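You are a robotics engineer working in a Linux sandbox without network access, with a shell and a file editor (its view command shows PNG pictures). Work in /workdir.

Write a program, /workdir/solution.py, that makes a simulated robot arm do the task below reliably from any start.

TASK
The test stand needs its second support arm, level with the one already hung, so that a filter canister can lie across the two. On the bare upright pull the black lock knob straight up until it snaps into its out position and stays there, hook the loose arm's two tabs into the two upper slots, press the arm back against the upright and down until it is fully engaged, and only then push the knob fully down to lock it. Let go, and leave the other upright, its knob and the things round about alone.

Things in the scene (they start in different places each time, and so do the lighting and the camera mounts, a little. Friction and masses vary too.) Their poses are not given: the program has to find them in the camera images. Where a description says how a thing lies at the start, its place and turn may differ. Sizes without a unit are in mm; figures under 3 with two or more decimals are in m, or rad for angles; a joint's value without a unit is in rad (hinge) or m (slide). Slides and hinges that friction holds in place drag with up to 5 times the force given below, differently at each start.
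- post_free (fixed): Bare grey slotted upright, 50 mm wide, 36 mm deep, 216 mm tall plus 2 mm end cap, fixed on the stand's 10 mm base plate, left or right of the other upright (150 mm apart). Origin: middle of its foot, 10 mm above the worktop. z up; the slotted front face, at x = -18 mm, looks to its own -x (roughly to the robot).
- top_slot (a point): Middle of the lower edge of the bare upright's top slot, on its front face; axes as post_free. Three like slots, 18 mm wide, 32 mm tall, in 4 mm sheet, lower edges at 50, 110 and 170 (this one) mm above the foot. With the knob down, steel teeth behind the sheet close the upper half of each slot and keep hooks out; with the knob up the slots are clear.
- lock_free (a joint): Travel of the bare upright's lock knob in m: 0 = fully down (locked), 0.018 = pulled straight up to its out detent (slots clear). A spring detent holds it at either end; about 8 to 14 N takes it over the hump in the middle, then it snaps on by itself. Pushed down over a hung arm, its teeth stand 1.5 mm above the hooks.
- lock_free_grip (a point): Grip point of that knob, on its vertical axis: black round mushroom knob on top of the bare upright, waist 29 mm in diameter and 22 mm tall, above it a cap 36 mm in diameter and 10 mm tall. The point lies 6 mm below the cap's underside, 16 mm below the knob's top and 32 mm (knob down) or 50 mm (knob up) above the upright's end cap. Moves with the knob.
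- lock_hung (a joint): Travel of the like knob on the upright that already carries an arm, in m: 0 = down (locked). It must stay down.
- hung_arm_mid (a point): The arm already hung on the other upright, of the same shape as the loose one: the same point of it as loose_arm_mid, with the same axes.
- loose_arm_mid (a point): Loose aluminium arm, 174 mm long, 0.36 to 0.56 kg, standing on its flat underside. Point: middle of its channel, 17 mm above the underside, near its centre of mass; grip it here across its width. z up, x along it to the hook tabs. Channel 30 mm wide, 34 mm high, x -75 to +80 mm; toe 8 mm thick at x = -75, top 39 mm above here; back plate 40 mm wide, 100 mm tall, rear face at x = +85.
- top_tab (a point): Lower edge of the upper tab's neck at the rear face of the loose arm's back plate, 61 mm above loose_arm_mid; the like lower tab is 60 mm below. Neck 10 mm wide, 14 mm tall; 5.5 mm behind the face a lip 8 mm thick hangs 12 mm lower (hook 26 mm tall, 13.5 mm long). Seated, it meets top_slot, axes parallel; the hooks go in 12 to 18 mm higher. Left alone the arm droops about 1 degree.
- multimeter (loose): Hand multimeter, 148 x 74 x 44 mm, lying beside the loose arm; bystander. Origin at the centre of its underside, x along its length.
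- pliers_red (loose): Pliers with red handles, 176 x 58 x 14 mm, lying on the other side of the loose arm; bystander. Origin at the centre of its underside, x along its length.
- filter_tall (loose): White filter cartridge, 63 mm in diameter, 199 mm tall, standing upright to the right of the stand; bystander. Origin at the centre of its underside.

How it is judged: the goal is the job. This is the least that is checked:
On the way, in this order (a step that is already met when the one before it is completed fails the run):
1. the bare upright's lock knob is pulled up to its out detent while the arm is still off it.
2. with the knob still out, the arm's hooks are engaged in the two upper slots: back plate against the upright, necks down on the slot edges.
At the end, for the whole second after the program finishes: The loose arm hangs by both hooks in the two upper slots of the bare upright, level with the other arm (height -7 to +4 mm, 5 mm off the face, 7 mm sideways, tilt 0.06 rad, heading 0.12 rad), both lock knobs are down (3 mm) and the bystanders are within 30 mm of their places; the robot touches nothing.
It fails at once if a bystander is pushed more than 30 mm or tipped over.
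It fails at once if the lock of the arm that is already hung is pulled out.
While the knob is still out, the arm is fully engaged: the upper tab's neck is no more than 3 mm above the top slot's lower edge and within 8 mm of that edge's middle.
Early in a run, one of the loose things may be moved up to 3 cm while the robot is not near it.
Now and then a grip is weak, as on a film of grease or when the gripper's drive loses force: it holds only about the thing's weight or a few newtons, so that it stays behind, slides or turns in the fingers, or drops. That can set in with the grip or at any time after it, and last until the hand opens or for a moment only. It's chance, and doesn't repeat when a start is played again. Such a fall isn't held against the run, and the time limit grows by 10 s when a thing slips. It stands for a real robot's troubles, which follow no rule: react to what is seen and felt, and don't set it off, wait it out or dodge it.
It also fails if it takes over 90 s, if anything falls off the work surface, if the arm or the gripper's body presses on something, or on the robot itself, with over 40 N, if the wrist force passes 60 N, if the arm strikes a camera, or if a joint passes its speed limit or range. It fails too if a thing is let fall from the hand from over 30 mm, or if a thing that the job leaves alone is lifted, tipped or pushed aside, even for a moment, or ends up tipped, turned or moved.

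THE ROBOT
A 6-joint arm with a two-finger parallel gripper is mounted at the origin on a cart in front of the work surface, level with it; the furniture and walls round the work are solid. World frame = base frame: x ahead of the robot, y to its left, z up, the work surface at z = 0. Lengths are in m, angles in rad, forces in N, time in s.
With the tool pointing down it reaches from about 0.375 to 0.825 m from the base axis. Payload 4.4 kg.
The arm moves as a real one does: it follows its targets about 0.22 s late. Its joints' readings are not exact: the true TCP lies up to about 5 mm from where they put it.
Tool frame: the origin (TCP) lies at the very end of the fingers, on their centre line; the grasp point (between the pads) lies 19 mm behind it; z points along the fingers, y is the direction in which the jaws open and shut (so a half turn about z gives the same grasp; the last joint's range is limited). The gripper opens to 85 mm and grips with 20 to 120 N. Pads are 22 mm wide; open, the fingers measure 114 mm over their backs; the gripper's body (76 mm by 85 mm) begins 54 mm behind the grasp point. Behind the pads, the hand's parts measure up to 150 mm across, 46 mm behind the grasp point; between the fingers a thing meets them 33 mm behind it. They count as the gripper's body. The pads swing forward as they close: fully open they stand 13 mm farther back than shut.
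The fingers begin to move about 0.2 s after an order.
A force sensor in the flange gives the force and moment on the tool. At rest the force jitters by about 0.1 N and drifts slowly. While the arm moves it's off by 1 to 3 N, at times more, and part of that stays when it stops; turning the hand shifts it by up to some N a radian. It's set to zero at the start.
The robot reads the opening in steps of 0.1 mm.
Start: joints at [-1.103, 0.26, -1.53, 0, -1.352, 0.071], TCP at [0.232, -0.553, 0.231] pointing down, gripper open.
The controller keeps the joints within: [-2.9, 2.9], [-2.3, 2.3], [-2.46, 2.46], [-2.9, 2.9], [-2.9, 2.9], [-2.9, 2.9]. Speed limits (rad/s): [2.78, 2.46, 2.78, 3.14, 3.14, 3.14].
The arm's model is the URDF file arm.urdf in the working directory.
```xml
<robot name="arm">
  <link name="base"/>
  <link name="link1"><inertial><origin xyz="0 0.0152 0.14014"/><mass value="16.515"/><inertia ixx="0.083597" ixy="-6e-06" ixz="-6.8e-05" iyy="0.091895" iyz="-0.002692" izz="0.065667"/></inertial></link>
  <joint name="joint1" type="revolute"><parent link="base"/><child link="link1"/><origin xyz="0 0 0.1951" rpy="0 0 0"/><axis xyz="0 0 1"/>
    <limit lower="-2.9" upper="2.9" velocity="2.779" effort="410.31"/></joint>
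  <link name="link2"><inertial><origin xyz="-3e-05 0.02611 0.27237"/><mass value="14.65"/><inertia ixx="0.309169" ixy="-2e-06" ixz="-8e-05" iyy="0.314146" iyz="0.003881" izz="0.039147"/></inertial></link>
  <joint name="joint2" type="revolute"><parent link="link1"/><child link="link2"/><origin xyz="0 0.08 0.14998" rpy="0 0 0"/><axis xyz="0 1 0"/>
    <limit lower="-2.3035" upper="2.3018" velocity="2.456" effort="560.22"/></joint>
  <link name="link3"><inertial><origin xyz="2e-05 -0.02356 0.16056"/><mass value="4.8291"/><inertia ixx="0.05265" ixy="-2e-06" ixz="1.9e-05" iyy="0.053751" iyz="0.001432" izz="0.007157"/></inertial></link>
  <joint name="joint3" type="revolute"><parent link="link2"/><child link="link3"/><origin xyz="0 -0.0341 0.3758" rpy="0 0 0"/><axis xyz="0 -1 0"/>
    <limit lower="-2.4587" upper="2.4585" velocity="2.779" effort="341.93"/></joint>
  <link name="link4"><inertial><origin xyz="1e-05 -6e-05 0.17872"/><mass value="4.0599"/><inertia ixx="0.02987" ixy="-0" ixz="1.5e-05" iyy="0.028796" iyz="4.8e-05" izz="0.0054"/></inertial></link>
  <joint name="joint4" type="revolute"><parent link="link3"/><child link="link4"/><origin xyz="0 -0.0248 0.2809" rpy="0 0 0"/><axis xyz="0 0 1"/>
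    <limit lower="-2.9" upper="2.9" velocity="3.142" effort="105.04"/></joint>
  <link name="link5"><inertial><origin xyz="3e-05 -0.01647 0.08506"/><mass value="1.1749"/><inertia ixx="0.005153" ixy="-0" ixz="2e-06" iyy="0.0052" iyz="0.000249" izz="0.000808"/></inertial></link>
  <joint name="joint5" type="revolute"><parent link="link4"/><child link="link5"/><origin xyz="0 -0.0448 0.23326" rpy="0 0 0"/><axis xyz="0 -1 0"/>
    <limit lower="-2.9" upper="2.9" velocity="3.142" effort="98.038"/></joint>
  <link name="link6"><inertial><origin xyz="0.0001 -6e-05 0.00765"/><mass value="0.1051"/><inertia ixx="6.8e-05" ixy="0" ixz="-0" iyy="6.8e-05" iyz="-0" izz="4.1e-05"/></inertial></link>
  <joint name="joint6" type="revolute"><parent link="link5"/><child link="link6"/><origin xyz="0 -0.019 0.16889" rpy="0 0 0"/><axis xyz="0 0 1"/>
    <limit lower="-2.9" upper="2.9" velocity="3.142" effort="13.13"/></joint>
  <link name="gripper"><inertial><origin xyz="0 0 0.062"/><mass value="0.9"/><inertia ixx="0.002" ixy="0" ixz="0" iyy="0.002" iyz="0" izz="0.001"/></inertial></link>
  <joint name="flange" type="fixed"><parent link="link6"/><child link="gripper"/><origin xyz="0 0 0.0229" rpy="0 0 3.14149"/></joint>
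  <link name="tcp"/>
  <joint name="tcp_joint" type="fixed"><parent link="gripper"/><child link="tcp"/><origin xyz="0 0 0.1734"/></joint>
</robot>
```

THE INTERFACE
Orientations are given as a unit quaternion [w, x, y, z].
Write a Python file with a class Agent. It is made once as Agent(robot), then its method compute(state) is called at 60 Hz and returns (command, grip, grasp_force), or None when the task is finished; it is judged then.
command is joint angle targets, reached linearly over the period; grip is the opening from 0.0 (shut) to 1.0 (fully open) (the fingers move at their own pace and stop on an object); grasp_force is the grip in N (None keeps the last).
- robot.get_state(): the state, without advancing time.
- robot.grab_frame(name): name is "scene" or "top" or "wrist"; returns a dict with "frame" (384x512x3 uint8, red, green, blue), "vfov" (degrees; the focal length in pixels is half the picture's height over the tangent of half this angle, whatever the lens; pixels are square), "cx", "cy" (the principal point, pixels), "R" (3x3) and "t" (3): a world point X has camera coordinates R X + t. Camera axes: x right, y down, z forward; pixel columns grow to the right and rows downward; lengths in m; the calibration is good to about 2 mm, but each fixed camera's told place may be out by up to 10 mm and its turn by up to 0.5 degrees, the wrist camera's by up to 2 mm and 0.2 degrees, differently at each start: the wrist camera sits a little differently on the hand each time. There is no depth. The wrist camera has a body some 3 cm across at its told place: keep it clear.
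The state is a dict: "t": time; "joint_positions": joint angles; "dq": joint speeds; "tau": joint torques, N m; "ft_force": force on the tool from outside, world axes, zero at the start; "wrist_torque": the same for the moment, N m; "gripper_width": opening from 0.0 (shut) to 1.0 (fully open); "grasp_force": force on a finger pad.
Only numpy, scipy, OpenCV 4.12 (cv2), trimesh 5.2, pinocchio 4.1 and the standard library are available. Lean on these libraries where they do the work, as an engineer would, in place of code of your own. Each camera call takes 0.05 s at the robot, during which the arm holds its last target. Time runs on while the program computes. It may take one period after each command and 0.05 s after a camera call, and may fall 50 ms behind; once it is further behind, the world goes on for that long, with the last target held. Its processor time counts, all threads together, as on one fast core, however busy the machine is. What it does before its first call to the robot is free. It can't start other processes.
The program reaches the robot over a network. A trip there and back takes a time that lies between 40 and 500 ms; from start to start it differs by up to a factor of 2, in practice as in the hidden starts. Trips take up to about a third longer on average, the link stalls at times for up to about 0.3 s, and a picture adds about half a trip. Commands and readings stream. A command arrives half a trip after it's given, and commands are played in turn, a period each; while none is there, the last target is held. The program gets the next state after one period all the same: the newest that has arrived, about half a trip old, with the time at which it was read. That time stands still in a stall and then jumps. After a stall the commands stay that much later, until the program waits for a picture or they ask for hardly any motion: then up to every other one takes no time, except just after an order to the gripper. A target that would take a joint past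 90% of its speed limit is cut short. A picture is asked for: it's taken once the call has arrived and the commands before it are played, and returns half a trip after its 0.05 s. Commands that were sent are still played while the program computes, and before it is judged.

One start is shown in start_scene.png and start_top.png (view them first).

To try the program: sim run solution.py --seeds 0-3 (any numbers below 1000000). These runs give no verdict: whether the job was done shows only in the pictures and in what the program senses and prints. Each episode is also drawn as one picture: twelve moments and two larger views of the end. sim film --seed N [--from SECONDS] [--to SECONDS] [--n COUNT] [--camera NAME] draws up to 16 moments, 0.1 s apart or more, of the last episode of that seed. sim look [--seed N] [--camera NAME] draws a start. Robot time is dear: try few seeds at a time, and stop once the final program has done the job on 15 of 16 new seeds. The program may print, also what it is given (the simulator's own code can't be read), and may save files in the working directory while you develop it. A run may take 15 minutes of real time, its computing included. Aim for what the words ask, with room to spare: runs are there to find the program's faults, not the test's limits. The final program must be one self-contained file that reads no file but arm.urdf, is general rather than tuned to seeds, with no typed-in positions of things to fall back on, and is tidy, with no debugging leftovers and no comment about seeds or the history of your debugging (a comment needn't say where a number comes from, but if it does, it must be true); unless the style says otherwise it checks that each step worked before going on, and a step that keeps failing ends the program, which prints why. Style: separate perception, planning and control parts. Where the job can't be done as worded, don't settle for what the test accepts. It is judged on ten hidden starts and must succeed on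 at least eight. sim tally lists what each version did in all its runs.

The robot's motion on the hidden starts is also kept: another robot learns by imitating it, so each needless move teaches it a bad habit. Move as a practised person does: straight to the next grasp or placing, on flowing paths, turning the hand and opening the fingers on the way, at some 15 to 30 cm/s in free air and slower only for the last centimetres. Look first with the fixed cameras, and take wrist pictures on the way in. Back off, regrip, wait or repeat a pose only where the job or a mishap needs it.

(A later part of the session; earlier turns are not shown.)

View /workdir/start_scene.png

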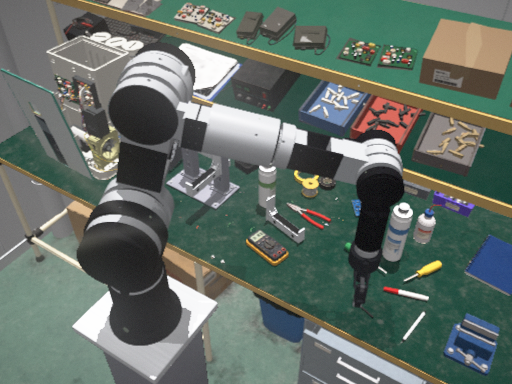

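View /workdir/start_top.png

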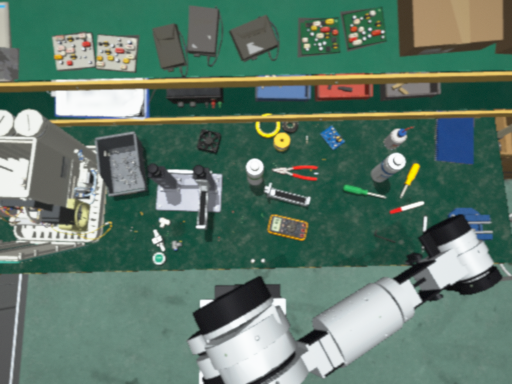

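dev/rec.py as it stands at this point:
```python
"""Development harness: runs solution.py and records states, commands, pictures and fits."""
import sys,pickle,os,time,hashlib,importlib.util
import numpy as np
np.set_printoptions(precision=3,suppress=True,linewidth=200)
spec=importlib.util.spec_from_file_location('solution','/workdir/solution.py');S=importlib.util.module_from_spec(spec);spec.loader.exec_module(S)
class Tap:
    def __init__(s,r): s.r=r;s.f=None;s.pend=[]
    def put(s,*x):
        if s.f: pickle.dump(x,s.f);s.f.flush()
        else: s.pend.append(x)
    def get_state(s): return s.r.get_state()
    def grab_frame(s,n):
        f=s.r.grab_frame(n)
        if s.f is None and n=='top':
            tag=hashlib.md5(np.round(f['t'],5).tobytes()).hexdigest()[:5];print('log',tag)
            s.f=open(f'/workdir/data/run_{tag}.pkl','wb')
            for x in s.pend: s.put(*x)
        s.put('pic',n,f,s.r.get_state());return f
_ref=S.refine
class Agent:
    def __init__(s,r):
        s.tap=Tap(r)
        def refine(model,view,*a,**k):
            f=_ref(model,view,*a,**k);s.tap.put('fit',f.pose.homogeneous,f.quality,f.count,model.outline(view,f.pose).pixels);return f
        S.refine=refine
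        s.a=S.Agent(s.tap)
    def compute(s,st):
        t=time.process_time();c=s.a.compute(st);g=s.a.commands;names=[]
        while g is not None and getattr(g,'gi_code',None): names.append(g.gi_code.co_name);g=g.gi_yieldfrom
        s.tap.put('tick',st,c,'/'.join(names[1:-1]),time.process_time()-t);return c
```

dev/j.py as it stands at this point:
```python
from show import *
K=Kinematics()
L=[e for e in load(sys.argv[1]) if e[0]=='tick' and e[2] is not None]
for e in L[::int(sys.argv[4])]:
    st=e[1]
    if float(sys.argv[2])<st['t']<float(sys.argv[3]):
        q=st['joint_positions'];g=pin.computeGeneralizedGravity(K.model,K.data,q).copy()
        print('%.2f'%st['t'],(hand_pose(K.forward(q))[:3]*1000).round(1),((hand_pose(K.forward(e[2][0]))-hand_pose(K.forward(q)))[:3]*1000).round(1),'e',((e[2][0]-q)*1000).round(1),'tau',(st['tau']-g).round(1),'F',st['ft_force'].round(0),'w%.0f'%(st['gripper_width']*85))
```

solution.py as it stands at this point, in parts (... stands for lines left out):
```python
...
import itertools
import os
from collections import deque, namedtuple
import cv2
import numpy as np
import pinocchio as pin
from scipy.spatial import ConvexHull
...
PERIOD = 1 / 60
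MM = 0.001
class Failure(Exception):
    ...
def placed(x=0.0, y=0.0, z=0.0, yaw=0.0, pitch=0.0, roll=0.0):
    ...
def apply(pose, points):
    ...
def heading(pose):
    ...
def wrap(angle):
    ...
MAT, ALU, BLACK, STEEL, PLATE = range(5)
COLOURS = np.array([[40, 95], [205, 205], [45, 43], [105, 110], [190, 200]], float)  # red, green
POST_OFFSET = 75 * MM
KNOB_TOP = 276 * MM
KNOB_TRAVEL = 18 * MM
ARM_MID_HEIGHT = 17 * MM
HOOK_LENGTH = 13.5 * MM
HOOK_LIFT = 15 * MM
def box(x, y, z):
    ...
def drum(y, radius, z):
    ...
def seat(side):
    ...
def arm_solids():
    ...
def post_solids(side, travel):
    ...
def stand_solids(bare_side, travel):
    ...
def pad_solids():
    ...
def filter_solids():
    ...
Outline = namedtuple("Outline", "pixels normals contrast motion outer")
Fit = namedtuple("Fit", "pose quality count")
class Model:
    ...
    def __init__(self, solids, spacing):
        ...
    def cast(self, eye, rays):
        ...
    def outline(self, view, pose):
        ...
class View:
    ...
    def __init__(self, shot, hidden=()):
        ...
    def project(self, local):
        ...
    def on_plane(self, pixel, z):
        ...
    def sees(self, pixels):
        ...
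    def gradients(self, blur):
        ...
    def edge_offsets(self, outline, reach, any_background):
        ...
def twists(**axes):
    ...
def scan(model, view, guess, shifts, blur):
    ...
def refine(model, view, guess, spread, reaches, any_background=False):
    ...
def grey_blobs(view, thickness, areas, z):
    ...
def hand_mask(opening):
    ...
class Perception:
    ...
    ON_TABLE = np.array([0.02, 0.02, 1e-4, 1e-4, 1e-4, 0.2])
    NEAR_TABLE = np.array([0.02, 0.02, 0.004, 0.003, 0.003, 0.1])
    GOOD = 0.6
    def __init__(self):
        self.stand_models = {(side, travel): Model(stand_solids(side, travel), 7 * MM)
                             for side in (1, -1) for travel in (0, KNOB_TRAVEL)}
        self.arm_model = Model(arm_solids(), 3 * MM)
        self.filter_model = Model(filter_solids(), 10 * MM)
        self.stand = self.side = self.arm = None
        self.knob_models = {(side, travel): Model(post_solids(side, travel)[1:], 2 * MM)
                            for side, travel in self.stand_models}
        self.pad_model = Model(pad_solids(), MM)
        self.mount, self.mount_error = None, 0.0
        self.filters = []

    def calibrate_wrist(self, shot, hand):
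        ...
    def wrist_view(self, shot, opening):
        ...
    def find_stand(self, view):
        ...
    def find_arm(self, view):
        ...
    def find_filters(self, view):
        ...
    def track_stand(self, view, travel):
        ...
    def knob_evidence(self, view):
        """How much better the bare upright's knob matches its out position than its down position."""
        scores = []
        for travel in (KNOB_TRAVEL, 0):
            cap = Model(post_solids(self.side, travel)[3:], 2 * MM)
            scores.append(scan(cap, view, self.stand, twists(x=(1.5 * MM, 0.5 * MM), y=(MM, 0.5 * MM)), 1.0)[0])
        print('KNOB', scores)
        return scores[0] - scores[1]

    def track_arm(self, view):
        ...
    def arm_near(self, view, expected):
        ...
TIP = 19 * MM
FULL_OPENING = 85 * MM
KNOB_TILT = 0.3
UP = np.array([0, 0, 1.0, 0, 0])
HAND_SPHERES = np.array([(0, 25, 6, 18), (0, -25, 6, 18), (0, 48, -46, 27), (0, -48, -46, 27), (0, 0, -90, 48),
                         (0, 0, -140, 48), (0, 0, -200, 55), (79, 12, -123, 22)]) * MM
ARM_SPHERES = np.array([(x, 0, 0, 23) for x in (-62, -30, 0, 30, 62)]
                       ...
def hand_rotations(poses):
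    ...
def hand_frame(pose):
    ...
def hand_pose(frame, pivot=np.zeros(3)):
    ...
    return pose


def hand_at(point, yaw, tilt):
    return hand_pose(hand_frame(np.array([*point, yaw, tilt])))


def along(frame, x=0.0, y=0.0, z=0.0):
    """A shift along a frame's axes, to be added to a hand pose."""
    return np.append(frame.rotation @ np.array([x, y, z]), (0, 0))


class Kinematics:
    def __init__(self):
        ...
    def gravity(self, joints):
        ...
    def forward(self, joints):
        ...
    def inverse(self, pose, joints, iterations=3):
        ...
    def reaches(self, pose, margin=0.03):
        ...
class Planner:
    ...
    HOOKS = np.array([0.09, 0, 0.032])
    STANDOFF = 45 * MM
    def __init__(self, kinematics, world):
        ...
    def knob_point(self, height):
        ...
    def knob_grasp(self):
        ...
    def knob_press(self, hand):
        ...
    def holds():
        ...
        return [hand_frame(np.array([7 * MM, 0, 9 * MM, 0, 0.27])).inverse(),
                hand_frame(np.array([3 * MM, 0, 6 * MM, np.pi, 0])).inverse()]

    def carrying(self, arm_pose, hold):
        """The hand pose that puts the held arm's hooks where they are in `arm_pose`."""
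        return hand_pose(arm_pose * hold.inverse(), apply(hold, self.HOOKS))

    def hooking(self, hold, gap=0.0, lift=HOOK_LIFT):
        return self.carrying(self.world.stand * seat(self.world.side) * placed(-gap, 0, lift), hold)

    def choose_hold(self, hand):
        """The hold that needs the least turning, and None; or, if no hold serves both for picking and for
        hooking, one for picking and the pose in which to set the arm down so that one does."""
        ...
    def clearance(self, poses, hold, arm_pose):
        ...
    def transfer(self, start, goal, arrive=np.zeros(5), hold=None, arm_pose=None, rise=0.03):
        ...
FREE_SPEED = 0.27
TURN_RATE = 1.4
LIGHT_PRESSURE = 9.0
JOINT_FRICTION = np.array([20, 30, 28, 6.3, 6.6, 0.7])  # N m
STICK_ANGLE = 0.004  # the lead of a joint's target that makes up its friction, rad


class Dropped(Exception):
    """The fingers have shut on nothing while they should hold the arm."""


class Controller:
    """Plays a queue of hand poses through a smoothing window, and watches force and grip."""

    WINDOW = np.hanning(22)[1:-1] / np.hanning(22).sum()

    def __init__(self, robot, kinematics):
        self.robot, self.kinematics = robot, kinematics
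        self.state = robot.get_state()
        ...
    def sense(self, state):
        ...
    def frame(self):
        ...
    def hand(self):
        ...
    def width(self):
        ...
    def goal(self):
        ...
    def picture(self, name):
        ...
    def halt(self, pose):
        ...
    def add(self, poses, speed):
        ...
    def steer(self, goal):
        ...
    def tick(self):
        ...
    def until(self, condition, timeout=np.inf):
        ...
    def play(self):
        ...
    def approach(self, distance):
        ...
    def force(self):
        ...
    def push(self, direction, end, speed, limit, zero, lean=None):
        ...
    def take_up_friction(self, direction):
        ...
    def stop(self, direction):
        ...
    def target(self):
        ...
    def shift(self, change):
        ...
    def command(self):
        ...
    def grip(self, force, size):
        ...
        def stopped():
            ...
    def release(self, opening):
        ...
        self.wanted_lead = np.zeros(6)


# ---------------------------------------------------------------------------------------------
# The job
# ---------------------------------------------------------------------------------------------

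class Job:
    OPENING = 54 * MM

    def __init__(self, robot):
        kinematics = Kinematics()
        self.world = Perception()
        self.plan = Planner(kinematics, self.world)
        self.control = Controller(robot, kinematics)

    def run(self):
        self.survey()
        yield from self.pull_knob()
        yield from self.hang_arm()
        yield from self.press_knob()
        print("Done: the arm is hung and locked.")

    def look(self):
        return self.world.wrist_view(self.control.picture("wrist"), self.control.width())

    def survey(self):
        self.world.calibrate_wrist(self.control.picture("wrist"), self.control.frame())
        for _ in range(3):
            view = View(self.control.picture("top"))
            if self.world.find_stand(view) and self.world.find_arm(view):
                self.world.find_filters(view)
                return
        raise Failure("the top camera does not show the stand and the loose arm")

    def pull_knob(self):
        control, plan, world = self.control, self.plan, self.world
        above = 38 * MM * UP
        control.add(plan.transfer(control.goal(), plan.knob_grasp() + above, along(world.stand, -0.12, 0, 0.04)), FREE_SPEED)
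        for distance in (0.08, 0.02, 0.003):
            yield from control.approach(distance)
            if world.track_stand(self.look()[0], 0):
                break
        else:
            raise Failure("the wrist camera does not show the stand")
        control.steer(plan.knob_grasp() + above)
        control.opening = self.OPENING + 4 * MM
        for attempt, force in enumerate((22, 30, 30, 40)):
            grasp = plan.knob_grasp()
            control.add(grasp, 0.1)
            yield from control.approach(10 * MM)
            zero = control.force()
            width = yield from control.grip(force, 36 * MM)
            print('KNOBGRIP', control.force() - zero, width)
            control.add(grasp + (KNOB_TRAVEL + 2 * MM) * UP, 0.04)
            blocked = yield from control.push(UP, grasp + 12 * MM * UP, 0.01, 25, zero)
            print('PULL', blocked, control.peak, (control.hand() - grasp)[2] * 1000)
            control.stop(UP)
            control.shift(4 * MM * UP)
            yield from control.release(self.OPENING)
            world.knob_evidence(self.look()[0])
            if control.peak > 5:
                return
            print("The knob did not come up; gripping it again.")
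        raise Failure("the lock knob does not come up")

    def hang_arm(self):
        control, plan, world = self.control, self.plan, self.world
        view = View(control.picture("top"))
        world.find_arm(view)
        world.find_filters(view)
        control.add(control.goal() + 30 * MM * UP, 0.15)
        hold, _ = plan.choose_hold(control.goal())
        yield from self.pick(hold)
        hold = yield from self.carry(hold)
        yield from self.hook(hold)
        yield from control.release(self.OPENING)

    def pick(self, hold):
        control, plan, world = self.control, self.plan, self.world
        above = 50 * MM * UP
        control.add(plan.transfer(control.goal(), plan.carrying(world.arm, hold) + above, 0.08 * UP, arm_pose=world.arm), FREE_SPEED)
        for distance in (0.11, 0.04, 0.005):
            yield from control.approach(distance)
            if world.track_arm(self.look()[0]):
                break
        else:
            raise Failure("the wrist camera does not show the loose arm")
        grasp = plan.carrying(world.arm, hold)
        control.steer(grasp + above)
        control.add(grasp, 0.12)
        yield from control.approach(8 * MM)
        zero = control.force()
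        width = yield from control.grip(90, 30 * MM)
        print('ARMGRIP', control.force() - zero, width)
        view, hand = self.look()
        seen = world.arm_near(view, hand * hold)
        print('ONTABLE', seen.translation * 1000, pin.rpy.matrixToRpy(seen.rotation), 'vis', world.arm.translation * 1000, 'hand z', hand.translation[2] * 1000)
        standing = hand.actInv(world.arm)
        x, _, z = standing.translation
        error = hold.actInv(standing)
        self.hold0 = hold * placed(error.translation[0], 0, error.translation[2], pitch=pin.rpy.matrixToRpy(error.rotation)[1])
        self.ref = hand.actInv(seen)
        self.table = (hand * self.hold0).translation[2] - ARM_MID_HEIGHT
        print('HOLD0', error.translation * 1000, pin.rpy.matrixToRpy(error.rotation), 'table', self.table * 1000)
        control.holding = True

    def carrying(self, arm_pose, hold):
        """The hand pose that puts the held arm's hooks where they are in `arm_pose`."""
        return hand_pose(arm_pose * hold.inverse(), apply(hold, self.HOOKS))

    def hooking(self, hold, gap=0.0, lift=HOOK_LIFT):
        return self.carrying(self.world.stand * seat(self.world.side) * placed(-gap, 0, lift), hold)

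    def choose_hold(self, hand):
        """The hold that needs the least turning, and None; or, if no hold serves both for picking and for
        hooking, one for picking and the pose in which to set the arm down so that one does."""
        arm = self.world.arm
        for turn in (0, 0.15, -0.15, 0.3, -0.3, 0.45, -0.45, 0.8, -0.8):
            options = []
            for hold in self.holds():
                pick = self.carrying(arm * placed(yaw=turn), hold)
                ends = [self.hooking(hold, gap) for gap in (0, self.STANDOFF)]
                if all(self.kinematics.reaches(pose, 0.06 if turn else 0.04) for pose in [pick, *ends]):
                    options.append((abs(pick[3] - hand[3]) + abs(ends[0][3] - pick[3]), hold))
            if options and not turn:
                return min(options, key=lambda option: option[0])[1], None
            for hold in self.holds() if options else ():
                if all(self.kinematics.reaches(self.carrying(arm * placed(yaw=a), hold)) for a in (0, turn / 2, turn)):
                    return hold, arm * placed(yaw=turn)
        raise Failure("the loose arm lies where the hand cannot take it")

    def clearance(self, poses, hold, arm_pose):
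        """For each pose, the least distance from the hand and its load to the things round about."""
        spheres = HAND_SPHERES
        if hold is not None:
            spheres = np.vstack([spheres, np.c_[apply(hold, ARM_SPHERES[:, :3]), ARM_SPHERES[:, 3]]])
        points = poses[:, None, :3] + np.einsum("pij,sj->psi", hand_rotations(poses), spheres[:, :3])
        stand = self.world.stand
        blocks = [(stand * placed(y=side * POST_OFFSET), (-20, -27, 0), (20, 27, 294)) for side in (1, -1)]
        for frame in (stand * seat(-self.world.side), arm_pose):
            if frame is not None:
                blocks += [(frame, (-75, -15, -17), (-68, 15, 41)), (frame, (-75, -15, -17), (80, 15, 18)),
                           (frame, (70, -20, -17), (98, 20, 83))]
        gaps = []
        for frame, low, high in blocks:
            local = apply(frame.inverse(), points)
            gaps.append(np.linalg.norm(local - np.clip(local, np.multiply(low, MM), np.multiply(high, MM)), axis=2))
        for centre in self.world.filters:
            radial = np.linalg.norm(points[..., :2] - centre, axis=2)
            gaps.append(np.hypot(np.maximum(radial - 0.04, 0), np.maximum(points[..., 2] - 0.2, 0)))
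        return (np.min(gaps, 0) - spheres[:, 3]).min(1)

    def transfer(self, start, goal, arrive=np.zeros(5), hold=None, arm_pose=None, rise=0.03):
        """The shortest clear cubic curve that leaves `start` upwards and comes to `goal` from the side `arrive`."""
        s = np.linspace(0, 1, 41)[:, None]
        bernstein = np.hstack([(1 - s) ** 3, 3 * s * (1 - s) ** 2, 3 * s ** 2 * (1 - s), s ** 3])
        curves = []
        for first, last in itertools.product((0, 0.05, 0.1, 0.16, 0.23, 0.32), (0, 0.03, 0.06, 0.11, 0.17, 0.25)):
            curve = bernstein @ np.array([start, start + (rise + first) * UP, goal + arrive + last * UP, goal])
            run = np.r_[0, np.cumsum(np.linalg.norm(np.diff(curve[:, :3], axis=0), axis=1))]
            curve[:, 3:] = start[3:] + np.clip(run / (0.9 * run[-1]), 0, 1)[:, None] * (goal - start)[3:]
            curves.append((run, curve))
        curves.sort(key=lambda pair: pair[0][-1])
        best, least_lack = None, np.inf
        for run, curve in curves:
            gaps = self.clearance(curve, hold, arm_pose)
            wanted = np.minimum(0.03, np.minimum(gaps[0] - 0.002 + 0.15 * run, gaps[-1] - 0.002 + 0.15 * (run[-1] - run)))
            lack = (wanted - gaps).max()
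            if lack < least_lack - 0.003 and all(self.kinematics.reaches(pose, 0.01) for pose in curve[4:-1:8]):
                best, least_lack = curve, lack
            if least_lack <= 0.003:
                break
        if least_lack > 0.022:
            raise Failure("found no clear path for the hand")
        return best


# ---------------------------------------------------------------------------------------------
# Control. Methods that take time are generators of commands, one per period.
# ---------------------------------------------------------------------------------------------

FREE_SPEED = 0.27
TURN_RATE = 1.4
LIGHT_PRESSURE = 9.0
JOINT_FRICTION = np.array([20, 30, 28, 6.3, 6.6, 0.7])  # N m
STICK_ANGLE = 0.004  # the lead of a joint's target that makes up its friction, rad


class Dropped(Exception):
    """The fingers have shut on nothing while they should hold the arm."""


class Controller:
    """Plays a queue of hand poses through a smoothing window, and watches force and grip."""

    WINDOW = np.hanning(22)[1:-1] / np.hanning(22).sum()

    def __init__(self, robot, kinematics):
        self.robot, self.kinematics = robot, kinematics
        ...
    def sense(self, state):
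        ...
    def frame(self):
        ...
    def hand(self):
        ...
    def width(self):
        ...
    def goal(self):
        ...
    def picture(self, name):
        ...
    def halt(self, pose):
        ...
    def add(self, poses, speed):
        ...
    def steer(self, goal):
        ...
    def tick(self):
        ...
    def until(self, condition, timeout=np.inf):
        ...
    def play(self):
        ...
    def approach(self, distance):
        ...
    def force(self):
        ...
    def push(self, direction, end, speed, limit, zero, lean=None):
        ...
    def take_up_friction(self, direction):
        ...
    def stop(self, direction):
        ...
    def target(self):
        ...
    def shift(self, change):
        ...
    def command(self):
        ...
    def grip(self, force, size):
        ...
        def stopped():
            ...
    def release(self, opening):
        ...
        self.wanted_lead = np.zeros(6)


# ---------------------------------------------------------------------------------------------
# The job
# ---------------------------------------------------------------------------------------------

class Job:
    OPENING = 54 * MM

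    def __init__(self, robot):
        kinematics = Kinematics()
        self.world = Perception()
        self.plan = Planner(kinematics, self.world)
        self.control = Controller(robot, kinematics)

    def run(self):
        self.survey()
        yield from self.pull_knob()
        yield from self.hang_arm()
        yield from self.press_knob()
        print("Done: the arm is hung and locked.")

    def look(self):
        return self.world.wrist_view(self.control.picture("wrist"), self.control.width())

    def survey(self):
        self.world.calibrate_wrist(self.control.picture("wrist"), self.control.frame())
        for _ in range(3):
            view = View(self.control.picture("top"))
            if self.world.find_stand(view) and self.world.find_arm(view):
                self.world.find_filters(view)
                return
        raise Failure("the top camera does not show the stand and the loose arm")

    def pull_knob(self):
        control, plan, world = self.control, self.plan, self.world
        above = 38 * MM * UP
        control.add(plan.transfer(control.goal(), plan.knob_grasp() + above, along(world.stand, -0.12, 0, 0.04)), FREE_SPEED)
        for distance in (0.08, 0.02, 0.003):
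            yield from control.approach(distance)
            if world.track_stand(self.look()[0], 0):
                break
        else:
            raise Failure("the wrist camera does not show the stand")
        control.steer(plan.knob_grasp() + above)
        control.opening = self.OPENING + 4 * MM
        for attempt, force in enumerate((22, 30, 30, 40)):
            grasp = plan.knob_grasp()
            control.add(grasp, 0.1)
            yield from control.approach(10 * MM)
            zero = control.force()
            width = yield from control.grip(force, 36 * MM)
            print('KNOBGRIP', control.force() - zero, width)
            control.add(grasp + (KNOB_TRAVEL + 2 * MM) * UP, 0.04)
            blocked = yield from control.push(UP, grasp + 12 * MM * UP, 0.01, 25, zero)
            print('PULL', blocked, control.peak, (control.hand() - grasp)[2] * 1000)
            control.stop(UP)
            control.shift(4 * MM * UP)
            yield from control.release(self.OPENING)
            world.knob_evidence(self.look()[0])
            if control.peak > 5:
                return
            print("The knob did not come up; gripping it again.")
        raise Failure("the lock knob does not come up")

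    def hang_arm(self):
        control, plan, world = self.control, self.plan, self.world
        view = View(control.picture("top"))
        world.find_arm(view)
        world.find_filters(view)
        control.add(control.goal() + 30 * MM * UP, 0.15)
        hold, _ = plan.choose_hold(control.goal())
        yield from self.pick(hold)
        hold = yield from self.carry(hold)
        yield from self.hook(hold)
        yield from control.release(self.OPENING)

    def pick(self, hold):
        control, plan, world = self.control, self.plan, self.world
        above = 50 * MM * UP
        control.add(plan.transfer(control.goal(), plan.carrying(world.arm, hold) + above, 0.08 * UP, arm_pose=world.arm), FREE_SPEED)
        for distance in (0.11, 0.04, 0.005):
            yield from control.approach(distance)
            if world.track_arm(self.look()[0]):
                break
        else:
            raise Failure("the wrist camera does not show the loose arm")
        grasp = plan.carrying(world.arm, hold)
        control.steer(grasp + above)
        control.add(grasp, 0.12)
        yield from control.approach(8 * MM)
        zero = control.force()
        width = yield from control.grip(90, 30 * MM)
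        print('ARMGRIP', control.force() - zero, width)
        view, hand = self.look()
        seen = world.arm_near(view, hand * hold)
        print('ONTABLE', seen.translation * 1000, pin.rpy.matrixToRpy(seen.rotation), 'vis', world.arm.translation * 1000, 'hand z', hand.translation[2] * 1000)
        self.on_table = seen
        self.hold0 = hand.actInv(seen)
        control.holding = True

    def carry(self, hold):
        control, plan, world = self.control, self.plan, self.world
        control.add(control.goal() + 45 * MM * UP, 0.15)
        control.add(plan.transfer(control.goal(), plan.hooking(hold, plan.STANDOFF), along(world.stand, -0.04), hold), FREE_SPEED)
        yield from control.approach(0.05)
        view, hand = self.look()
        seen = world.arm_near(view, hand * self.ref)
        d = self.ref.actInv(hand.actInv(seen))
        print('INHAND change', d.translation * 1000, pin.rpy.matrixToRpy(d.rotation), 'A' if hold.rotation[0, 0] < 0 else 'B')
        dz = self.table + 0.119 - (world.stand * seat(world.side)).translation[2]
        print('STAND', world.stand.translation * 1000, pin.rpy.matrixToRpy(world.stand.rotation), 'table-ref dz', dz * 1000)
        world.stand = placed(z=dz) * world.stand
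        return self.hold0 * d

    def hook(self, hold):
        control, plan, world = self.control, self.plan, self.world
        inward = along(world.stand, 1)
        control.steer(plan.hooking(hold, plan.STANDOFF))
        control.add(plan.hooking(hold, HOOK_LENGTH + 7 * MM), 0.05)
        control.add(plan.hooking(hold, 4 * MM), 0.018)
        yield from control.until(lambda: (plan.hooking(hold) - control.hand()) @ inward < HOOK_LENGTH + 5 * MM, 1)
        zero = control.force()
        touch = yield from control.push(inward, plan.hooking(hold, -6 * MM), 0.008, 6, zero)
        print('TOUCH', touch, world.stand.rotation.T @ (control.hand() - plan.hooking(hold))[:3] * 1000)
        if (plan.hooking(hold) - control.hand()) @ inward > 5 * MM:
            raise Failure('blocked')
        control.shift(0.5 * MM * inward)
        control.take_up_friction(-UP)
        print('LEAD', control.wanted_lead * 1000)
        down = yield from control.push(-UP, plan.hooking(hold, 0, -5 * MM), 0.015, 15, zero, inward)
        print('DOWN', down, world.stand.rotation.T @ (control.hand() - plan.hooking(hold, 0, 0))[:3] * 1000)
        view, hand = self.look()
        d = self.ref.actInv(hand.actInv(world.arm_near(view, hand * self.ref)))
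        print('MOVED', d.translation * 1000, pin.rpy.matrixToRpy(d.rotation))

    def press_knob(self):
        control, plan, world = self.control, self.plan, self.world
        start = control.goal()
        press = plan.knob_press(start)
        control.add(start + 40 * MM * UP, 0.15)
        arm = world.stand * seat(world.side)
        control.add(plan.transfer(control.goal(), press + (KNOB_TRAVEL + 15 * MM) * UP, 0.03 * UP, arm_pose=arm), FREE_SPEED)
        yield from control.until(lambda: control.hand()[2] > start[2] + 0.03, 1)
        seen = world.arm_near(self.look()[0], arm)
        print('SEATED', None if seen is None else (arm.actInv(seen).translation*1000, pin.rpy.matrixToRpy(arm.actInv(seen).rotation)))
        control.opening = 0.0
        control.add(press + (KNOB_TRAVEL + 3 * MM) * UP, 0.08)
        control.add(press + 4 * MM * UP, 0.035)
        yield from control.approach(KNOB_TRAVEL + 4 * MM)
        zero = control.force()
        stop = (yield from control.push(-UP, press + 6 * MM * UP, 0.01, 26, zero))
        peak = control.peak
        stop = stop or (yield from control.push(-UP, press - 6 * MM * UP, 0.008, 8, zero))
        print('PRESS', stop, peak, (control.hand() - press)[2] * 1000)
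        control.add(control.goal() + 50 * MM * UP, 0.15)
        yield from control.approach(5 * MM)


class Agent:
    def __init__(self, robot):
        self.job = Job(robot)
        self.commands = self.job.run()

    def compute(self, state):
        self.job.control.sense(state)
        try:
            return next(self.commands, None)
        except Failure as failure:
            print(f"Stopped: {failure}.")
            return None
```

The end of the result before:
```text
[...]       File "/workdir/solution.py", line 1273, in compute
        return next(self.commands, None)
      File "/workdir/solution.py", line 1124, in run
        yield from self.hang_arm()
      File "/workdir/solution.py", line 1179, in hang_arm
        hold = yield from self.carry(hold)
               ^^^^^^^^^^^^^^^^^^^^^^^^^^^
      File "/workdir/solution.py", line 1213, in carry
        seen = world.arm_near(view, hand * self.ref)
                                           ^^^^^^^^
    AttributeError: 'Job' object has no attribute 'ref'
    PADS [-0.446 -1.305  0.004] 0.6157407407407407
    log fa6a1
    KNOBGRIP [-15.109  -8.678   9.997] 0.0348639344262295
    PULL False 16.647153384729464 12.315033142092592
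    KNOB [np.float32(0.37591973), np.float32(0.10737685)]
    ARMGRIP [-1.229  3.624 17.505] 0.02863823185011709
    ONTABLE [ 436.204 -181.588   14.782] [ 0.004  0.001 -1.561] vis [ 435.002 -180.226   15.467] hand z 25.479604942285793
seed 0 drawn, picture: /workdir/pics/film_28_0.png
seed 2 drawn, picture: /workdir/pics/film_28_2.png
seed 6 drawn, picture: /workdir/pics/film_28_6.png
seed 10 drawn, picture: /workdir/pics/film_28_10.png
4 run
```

```bash
cd /workdir; python - <<'E'
s=open('solution.py').read()
print(s.count('class Job:'),s.count('class Controller'))
agent=s[s.rindex("class Agent:"):]
s=s[:s.index("class Job:")]
def rep(a,b):
    global s
    assert s.count(a)==1,(a,s.count(a))
    s=s.replace(a,b)
rep('''        self.knob_models = {(side, travel): Model(post_solids(side, travel)[1:], 2 * MM)''','''        self.knob_models = {(side, travel): Model(post_solids(side, travel)[3:], 2 * MM)''')
rep('''        scores = []
        for travel in (KNOB_TRAVEL, 0):
            cap = Model(post_solids(self.side, travel)[3:], 2 * MM)
            scores.append(scan(cap, view, self.stand, twists(x=(1.5 * MM, 0.5 * MM), y=(MM, 0.5 * MM)), 1.0)[0])
        print('KNOB', scores)
        return scores[0] - scores[1]''','''        shifts = twists(x=(1.5 * MM, 0.5 * MM), y=(MM, 0.5 * MM))
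        out, down = (scan(self.knob_models[self.side, travel], view, self.stand, shifts, 1.0)[0]
                     for travel in (KNOB_TRAVEL, 0))
        print('KNOB', out, down)
        return out - down''')
rep("        self.stand = self.side = self.arm = None\n","        self.stand = self.side = self.arm = None\n        self.worktop = None\n")
rep('''        return self.carrying(self.world.stand * seat(self.world.side) * placed(-gap, 0, lift), hold)''','''        return self.carrying(self.seated() * placed(-gap, 0, lift), hold)''')
rep("    def hooking(self, hold,",'''    def seated(self):
        """Where the arm is to hang. Its height counts from the worktop as found at the pick, which cancels the robot's error."""
        pose = self.world.stand * seat(self.world.side)
        if self.world.worktop is not None:
            pose.translation[2] = self.world.worktop + seat(self.world.side).translation[2]
        return pose

    def hooking(self, hold,''')
rep('''class Dropped(Exception):
    """The fingers have shut on nothing while they should hold the arm."""''','''class Dropped(Exception):
    """The arm has left the fingers before it was hung."""


class BadHold(Exception):
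    """The arm is still in the fingers, but cannot be hung as it is held."""''')
s+='''class Job:
    OPENING = 54 * MM

    def __init__(self, robot):
        kinematics = Kinematics()
        self.world = Perception()
        self.plan = Planner(kinematics, self.world)
        self.control = Controller(robot, kinematics)
        self.hold = self.hold_as_picked = self.seen_as_picked = None

    def run(self):
        self.survey()
        yield from self.pull_knob()
        yield from self.hang_arm()
        yield from self.press_knob()
        print("Done: the arm is hung and locked.")

    def look(self):
        return self.world.wrist_view(self.control.picture("wrist"), self.control.width())

    def survey(self):
        self.world.calibrate_wrist(self.control.picture("wrist"), self.control.frame())
        for _ in range(3):
            view = View(self.control.picture("top"))
            if self.world.find_stand(view) and self.world.find_arm(view):
                self.world.find_filters(view)
                return
        raise Failure("the top camera does not show the stand and the loose arm")

    def pull_knob(self):
        control, plan, world = self.control, self.plan, self.world
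        above = 38 * MM * UP
        control.add(plan.transfer(control.goal(), plan.knob_grasp() + above, along(world.stand, -0.12, 0, 0.04)), FREE_SPEED)
        for distance in (0.08, 0.02, 0.003):
            yield from control.approach(distance)
            if world.track_stand(self.look()[0], 0):
                break
        else:
            raise Failure("the wrist camera does not show the stand")
        grasp = plan.knob_grasp()
        control.steer(grasp + above)
        control.opening = self.OPENING + 4 * MM
        for force in (22, 26, 32, 40):
            control.add(grasp, 0.1)
            yield from control.approach(10 * MM)
            zero = control.force()
            yield from control.grip(force, 36 * MM)
            print('KNOBGRIP', control.force() - zero)
            control.add(grasp + (KNOB_TRAVEL + 2 * MM) * UP, 0.04)
            yield from control.push(UP, grasp + 12 * MM * UP, 0.01, 28, zero)
            print('PULL', control.peak)
            control.stop(UP)
            control.shift(4 * MM * UP)
            yield from control.release(self.OPENING)
            if world.knob_evidence(self.look()[0]) > (-0.05 if control.peak > 8 else 0.1):
                return
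            print("The knob stayed down; gripping it again.")
        raise Failure("the lock knob does not come up")

    def hang_arm(self):
        control, plan, world = self.control, self.plan, self.world
        view = View(control.picture("top"))
        world.find_arm(view)
        world.find_filters(view)
        control.add(control.goal() + 30 * MM * UP, 0.15)
        hold, _ = plan.choose_hold(control.goal())
        try:
            yield from self.pick(hold)
            yield from self.carry()
            yield from self.hook()
            yield from control.release(self.OPENING)
        except (Dropped, BadHold) as e:
            print('MISHAP', repr(e), control.state['t'])
            control.halt(control.target())
            for _ in range(3):
                for _ in range(20):
                    yield from control.tick()
                self.look()
            control.picture('top')
            control.picture('scene')
            raise Failure('mishap')

    def pick(self, hold):
        control, plan, world = self.control, self.plan, self.world
        above = 50 * MM * UP
        control.add(plan.transfer(control.goal(), plan.carrying(world.arm, hold) + above, 0.08 * UP, arm_pose=world.arm), FREE_SPEED)
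        for distance in (0.11, 0.04, 0.005):
            yield from control.approach(distance)
            if world.track_arm(self.look()[0]):
                break
        else:
            raise Failure("the wrist camera does not show the loose arm")
        grasp = plan.carrying(world.arm, hold)
        control.steer(grasp + above)
        control.add(grasp, 0.12)
        yield from control.approach(8 * MM)
        zero = control.force()
        width = yield from control.grip(90, 30 * MM)
        print('ARMGRIP', control.force() - zero, width, 'A' if hold.rotation[0, 0] < 0 else 'B')
        view, hand = self.look()
        seen = world.arm_near(view, hand * hold)
        if seen is None:
            raise Dropped
        self.hold = self.hold_as_picked = hold * in_jaw_plane(hold.actInv(hand.actInv(world.arm)))
        self.seen_as_picked = hand.actInv(seen)
        world.worktop = (hand * self.hold).translation[2] - ARM_MID_HEIGHT
        print('TABLE', world.worktop * 1000, (world.stand * seat(world.side)).translation[2] * 1000 - 119)
        control.holding = True

    def check_hold(self):
        """Look at the held arm; follow a small slip, and give up on a large one."""
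        view, hand = self.look()
        seen = self.world.arm_near(view, hand * self.seen_as_picked * self.hold_as_picked.actInv(self.hold))
        if seen is None:
            raise BadHold("it is not where it should be in the fingers")
        slip = in_jaw_plane(self.seen_as_picked.actInv(hand.actInv(seen)))
        slide, turn = np.linalg.norm(slip.translation), np.linalg.norm(pin.log3(slip.rotation))
        print('SLIP', slip.translation * 1000, pin.log3(slip.rotation)[1])
        if slide > 1.5 * MM or turn > 0.015:
            self.hold = self.hold_as_picked * slip
        if slide > 6 * MM or turn > 0.05:
            raise BadHold("it has slipped in the fingers")

    def carry(self):
        control, plan, world = self.control, self.plan, self.world
        control.add(control.goal() + 45 * MM * UP, 0.15)
        control.add(plan.transfer(control.goal(), plan.hooking(self.hold, plan.STANDOFF), along(world.stand, -0.04), self.hold), FREE_SPEED)
        yield from control.approach(0.05)
        self.check_hold()
        control.steer(plan.hooking(self.hold, plan.STANDOFF))

    def hook(self):
        control, plan, world, hold = self.control, self.plan, self.world, self.hold
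        inward = along(world.stand, 1)
        control.add(plan.hooking(hold, HOOK_LENGTH + 7 * MM), 0.05)
        control.add(plan.hooking(hold, 3 * MM), 0.018)
        yield from control.until(lambda: (plan.hooking(hold) - control.hand()) @ inward < HOOK_LENGTH + 5 * MM, 1)
        zero = control.force()
        touch = yield from control.push(inward, plan.hooking(hold, -6 * MM), 0.008, 6, zero)
        print('TOUCH', touch, world.stand.rotation.T @ (control.hand() - plan.hooking(hold))[:3] * 1000)
        if (plan.hooking(hold) - control.hand()) @ inward > 5 * MM:
            raise BadHold('blocked')
        control.shift(0.5 * MM * inward)
        control.take_up_friction(-UP)
        print('LEAD', control.wanted_lead * 1000)
        down = yield from control.push(-UP, plan.hooking(hold, 0, -5 * MM), 0.015, 15, zero, inward)
        print('DOWN', down, world.stand.rotation.T @ (control.hand() - plan.hooking(hold, 0, 0))[:3] * 1000, control.force() - zero)
        self.check_hold()

    def press_knob(self):
        control, plan, world = self.control, self.plan, self.world
        start = control.goal()
        press = plan.knob_press(start)
        control.add(start + 40 * MM * UP, 0.15)
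        arm = plan.seated()
        control.add(plan.transfer(control.goal(), press + (KNOB_TRAVEL + 15 * MM) * UP, 0.03 * UP, arm_pose=arm), FREE_SPEED)
        yield from control.until(lambda: control.hand()[2] > start[2] + 0.03, 1)
        seen = world.arm_near(self.look()[0], arm)
        print('SEATED', None if seen is None else (arm.actInv(seen).translation*1000, pin.rpy.matrixToRpy(arm.actInv(seen).rotation)))
        control.opening = 0.0
        control.add(press + (KNOB_TRAVEL + 3 * MM) * UP, 0.08)
        control.add(press + 4 * MM * UP, 0.035)
        yield from control.approach(KNOB_TRAVEL + 4 * MM)
        zero = control.force()
        stop = (yield from control.push(-UP, press + 6 * MM * UP, 0.01, 26, zero))
        peak = control.peak
        stop = stop or (yield from control.push(-UP, press - 6 * MM * UP, 0.008, 8, zero))
        print('PRESS', stop, peak, (control.hand() - press)[2] * 1000)
        control.add(control.goal() + 50 * MM * UP, 0.15)
        yield from control.approach(5 * MM)


'''+agent
rep("def along(frame,",'''def in_jaw_plane(motion):
    """The part of a motion of the arm that shut jaws allow: along it, up, and in pitch."""
    return placed(motion.translation[0], 0, motion.translation[2], pitch=pin.rpy.matrixToRpy(motion.rotation)[1])


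def along(frame,''')
open('solution.py','w').write(s)
E
grep -c "" solution.py; grep -n "^class\|^def" solution.py | wc -l; python -c "import solution"; sim run dev/rec.py --seeds 0
```

```text
2 2
964
34
seed 0: stopped at 17.03 s: the force at the wrist passed 60 N (17.03 s, 0.2 s of it while the program computed)
  peaks (forces smoothed over 0.04 s; joint_speed as a share of its limit): {'wrist_N': 61.97, 'joint_speed': 0.25}
  printed:
    PADS [-0.385  0.441 -1.661] 0.5092592592592593
    log 56d72
    KNOBGRIP [-9.436 -6.113 11.698]
    PULL 15.109424936469143
    KNOB 0.30569166 0.19251592
    ARMGRIP [-2.725  3.526 17.302] 0.02863823185011709 B
    TABLE 0.17039638187179434 1.9167080509202776
    SLIP [ 0.26   0.    -0.236] -0.005072444950137377
    TOUCH True [0.389 0.047 0.026]
    LEAD [ 8.     0.    -8.    -7.053  0.     7.856]
    DOWN True [ 0.333  1.266 -0.786] [-12.534   2.753   6.561]
seed 0 drawn, picture: /workdir/pics/film_29_0.png
1 run
```

```bash
cd /workdir; grep -n "^class\|^def" solution.py | cut -c1-50 | tr '\n' ' '; python dev/j.py 56d72 15.2 18 2
```

```text
22:class Failure(Exception): 26:def placed(x=0.0, y=0.0, z=0.0, yaw=0.0, pitch= 30:def apply(pose, points): 34:def heading(pose): 38:def wrap(angle): 58:def box(x, y, z): 62:def drum(y, radius, z): 67:def seat(side): 72:def arm_solids(): 86:def post_solids(side, travel): 94:def stand_solids(bare_side, travel): 101:def pad_solids(): 106:def filter_solids(): 118:class Model: 180:class View: 232:def twists(**axes): 240:def scan(model, view, guess, shifts, blur): 254:def refine(model, view, guess, spread, reaches 274:def grey_blobs(view, thickness, areas, z): 294:def hand_mask(opening): 302:class Perception: 430:def hand_rotations(poses): 435:def hand_frame(pose): 439:def hand_pose(frame, pivot=np.zeros(3)): 448:def hand_at(point, yaw, tilt): 452:def in_jaw_plane(motion): 457:def along(frame, x=0.0, y=0.0, z=0.0): 462:class Kinematics: 492:class Planner: 612:class Dropped(Exception):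 616:class BadHold(Exception): 620:class Controller: 781:class Job: 953:class Agent: 15.21 [505.5 104.5 143.6] [ 2.2 -0.5 -0.1] e [-2.9  5.8  5.4  0.7  0.7 -3.2] tau [-20.8  33.3  29.7   5.9   6.9  -0.7] F [-10.  -3.  -7.] w28
15.23 [505.7 104.5 143.6] [ 2.2 -0.5 -0.1] e [-3.   5.9  5.5  0.8  0.7 -3.3] tau [-20.8  33.3  29.6   5.9   6.8  -0.7] F [-10.  -3.  -7.] w28
15.28 [505.8 104.5 143.5] [-0.  -0.1 -0.5] e [ 0.5  1.1 -0.1 -1.3  0.4  0.6] tau [-21.9  33.   30.7   4.8   7.   -0.7] F [-22.  -1.  -5.] w28
15.31 [505.9 104.5 143.3] [-1.1  0.1 -1.1] e [ 2.8  0.4 -2.6 -4.1  0.4  3.1] tau [-23.   32.2  32.9   3.9   7.1  -0.7] F [-22.  -1.  -5.] w28
15.34 [505.8 104.5 143.1] [-2.1  0.2 -1.8] e [ 5.  -0.3 -5.  -6.5  0.5  5.6] tau [-23.8  31.6  34.5   3.8   7.3  -0.6] F [-24.  -0.  -4.] w28
15.37 [505.9 104.5 142.9] [-3.1  0.4 -2.6] e [ 7.2 -0.8 -7.5 -8.8  0.7  8. ] tau [-24.1  30.4  35.2   3.5   7.3  -0.6] F [-26.   1.  -4.] w28
15.41 [505.9 104.5 142.6] [-3.8  0.8 -3. ] e [ 8.5 -1.5 -9.  -9.2  1.1  9.3] tau [-19.6  20.1  30.8   3.    7.3  -0.6] F [-27.   0.  -4.] w28
15.44 [505.8 104.5 142.4] [-3.8  0.8 -3.1] e [ 8.5 -1.6 -9.3 -9.3  1.7  9.5] tau [-12.2  17.1  26.2   2.1   7.3  -0.4] F [-21.  -1.  -5.] w28
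15.47 [505.8 104.5 142.4] [-3.8  0.8 -3.4] e [ 8.5 -1.2 -9.7 -9.4  2.4  9.7] tau [-5.7 17.2 21.2  1.2  7.3 -0.2] F [-19.  -1.  -6.] w28
15.50 [505.8 104.4 142.3] [-3.8  0.8 -3.8] e [  8.4  -0.6 -10.   -9.6   3.5  10. ] tau [ 3.7 17.9 13.7 -0.3  7.4  0.2] F [-18.  -1.  -6.] w28
15.53 [505.8 104.5 142.3] [-3.8  0.8 -4.3] e [  8.4   0.2 -10.4  -9.8   4.6  10.2] tau [11.2 17.1  7.  -1.7  7.5  0.7] F [-18.  -1.  -6.] w28
15.57 [505.8 104.4 142.3] [-3.7  0.8 -4.8] e [  8.4   0.9 -10.8 -10.    5.7  10. ] tau [17.4 17.8  0.1 -3.2  7.9  0.9] F [-18.  -1.  -6.] w28
15.61 [505.8 104.4 142.4] [-3.8  0.8 -5.3] e [  8.4   1.7 -11.2 -10.2   6.8   9.4] tau [20.8 19.7 -4.3 -4.3  8.3  0.9] F [-18.   0.  -7.] w28
15.64 [505.8 104.4 142.3] [-3.8  0.8 -5.8] e [  8.4   2.4 -11.6 -10.4   8.    9.1] tau [23.1 22.6 -8.2 -5.2  9.   1.1] F [-18.   0.  -7.] w28
15.67 [505.8 104.5 142.3] [-3.7  0.8 -6.2] e [  8.3   3.2 -12.  -10.7   9.1   8.8] tau [ 21.9  25.4 -10.8  -5.8   9.5   1. ] F [-18.   0.  -8.] w28
15.70 [505.8 104.6 142.3] [-3.7  0.6 -6.7] e [  8.1   4.  -12.4 -10.8  10.1   8.1] tau [ 20.   29.7 -13.9  -6.5   9.7   0.9] F [-18.  -2.  -8.] w28
15.73 [505.8 104.8 142.3] [-3.8  0.5 -7.2] e [  7.9   4.7 -12.8 -11.1  11.    7.2] tau [ 19.   34.5 -16.8  -7.1  10.7   0.7] F [-22.  -3.  -8.] w28
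15.77 [505.9 104.9 142.3] [-3.9  0.3 -7.7] e [  7.6   5.4 -13.2 -11.3  11.9   6.9] tau [ 18.6  38.1 -19.4  -7.7  11.3   0.7] F [-24.  -3.  -7.] w28
15.80 [505.9 105.1 142.3] [-3.9  0.1 -8.2] e [  7.4   5.9 -13.7 -11.6  12.6   6.9] tau [ 18.2  39.  -21.9  -8.2  11.9   0.7] F [-27.  -3.  -6.] w28
15.84 [506.  105.3 142. ] [-4.  -0.1 -8.5] e [  7.2   6.1 -14.1 -11.8  13.    6.9] tau [ 17.7  38.7 -21.9  -8.7  12.2   0.8] F [-27.  -2.  -4.] w28
15.88 [506.  105.5 141.7] [-4.1 -0.2 -8.6] e [  7.1   6.3 -14.2 -12.1  12.9   7.1] tau [ 17.4  37.7 -20.7  -9.1  11.5   0.8] F [-27.  -1.  -4.] w28
15.90 [506.  105.6 141.3] [-4.2 -0.4 -8.7] e [  7.    6.5 -14.3 -12.3  12.9   7.2] tau [ 17.4  36.6 -19.9  -9.4  11.    0.9] F [-25.  -1.  -4.] w28
15.93 [506.1 105.7 140.7] [-4.2 -0.5 -8.7] e [  6.9   6.5 -14.2 -12.5  12.5   7.2] tau [ 17.5  35.  -19.5  -9.8  10.3   0.9] F [-23.  -0.  -5.] w28
15.97 [506.1 105.8 140.2] [-4.2 -0.6 -8.6] e [  6.9   6.5 -14.1 -12.7  12.1   7.2] tau [ 17.9  33.4 -19.6 -10.2   9.8   0.9] F [-21.  -1.  -5.] w28
16.00 [506.1 105.9 139.7] [-4.3 -0.6 -8.6] e [  6.8   6.5 -14.1 -12.6  11.9   7.2] tau [ 18.   32.1 -19.9  -9.3   9.7   0.9] F [-23.   0.  -4.] w28
16.04 [506.1 105.7 139. ] [-4.3 -0.5 -8.4] e [  6.8   6.1 -13.9 -12.   11.8   7.3] tau [ 17.9  31.  -20.1  -8.8  10.    1. ] F [-22.  -0.  -4.] w28
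16.07 [506.1 105.7 138.5] [-4.3 -0.4 -8.4] e [  6.8   6.1 -13.9 -11.8  11.8   7.1] tau [ 17.9  30.6 -20.3  -8.8   9.9   0.9] F [-21.  -0.  -4.] w28
16.11 [506.1 105.7 138. ] [-4.3 -0.5 -8.4] e [  6.7   6.1 -13.9 -11.8  11.8   7. ] tau [ 18.1  30.4 -20.4  -8.7   9.7   0.9] F [-21.  -1.  -5.] w28
16.12 [506.1 105.7 137.7] [-4.3 -0.5 -8.6] e [  6.7   6.5 -14.1 -11.9  12.3   7.2] tau [ 18.1  30.5 -20.5  -8.7   9.7   0.9] F [-21.  -0.  -5.] w28
16.18 [506.1 105.8 137. ] [-4.3 -0.5 -8.4] e [  6.7   6.1 -13.9 -11.8  11.7   7. ] tau [ 18.3  30.8 -20.6  -8.7   9.6   0.9] F [-21.  -1.  -5.] w28
16.21 [506.1 105.7 136.5] [-4.3 -0.5 -8.4] e [  6.7   6.1 -13.8 -11.7  11.7   7. ] tau [ 18.3  31.1 -20.7  -8.7   9.6   0.9] F [-21.  -1.  -5.] w28
16.23 [506.1 105.8 136.2] [-4.4 -0.5 -8.5] e [  6.7   6.4 -13.9 -11.8  11.9   7. ] tau [ 18.3  31.3 -20.7  -8.7   9.6   0.9] F [-20.  -1.  -5.] w28
16.27 [506.1 105.8 135.6] [-4.4 -0.5 -8.5] e [  6.7   6.4 -13.9 -11.8  11.9   7. ] tau [ 18.4  31.6 -20.7  -8.7   9.6   0.9] F [-20.  -1.  -4.] w28
16.30 [506.1 105.7 135.2] [-4.4 -0.4 -8.5] e [  6.7   6.5 -13.9 -11.8  11.9   7. ] tau [ 18.4  31.8 -20.7  -8.6   9.5   0.9] F [-20.  -1.  -5.] w28
16.34 [506.1 105.8 134.6] [-4.4 -0.5 -8.5] e [  6.6   6.4 -13.7 -11.7  11.6   6.9] tau [ 18.4  32.1 -20.8  -8.6   9.5   0.9] F [-20.  -1.  -5.] w28
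16.38 [506.1 105.8 134.1] [-4.4 -0.5 -8.5] e [  6.7   6.4 -13.7 -11.7  11.6   6.9] tau [ 18.4  32.2 -20.8  -8.6   9.5   0.9] F [-21.  -1.  -5.] w28
16.39 [506.1 105.8 133.8] [-4.4 -0.5 -8.7] e [  6.7   6.8 -13.9 -11.8  12.2   7.1] tau [ 18.4  32.2 -20.8  -8.6   9.5   0.9] F [-21.  -1.  -5.] w28
16.40 [506.1 105.8 133.7] [-4.4 -0.5 -9.1] e [  6.7   7.4 -14.2 -12.   13.    7.3] tau [ 18.4  32.2 -20.8  -8.6   9.5   0.9] F [-21.  -1.  -5.] w28
16.40 [506.1 105.8 133.7] [-4.5 -0.5 -9.4] e [  6.7   7.8 -14.4 -12.1  13.6   7.5] tau [ 18.4  32.2 -20.8  -8.6   9.5   0.9] F [-21.  -1.  -5.] w28
16.50 [506.1 105.8 132.2] [-4.5 -0.5 -8.4] e [  6.7   6.3 -13.6 -11.6  11.3   6.8] tau [ 18.5  31.6 -20.8  -8.5   9.4   0.9] F [-19.  -1.  -5.] w28
16.54 [506.1 105.8 131.6] [-4.5 -0.5 -8.3] e [  6.6   6.2 -13.5 -11.6  11.    6.7] tau [ 18.5  29.4 -20.4  -8.4   9.2   0.9] F [-19.  -1.  -5.] w28
16.57 [506.1 105.8 131.2] [-4.4 -0.5 -8.3] e [  6.6   6.3 -13.5 -11.6  11.2   6.8] tau [ 18.5  28.3 -20.3  -8.3   9.    0.9] F [-18.  -1.  -5.] w28
16.60 [506.1 105.8 130.9] [-4.5 -0.5 -8.5] e [  6.6   6.6 -13.6 -11.6  11.7   6.9] tau [ 18.5  28.4 -20.5  -8.3   9.    0.8] F [-18.  -1.  -5.] w28
16.62 [506.1 105.8 130.6] [-4.5 -0.4 -8.7] e [  6.6   7.  -13.8 -11.7  12.2   7.1] tau [ 18.5  29.  -20.8  -8.3   9.    0.8] F [-18.  -1.  -5.] w28
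16.67 [506.2 105.8 130.2] [-4.5 -0.5 -8.8] e [  6.6   7.1 -13.8 -11.7  12.3   7.1] tau [ 18.5  30.4 -21.2  -8.4   9.2   0.8] F [-19.  -1.  -5.] w28
16.71 [506.1 105.8 129.7] [-4.5 -0.5 -8.8] e [  6.6   7.2 -13.9 -11.8  12.4   7.1] tau [ 18.5  32.  -21.4  -8.5   9.3   0.9] F [-19.  -1.  -5.] w28
16.74 [506.1 105.8 129.3] [-4.5 -0.5 -9. ] e [  6.6   7.4 -13.9 -11.9  12.7   7.2] tau [ 18.4  33.  -21.4  -8.5   9.4   0.9] F [-20.  -1.  -5.] w28
16.77 [506.1 105.8 128.9] [-4.5 -0.5 -9.1] e [  6.6   7.6 -14.  -12.   12.9   7.2] tau [ 18.4  33.7 -21.3  -8.5   9.4   0.9] F [-20.  -1.  -5.] w28
16.81 [506.1 105.8 128.5] [-4.5 -0.5 -9.1] e [  6.6   7.8 -14.  -12.   13.    7.3] tau [ 18.3  34.  -21.1  -8.6   9.5   0.9] F [-20.  -0.  -4.] w28
16.83 [506.1 105.8 128.2] [-4.5 -0.5 -9.3] e [  6.6   8.  -14.1 -12.1  13.5   7.4] tau [ 18.3  34.3 -21.1  -8.6   9.9   0.9] F [-24.   0.   1.] w28
```

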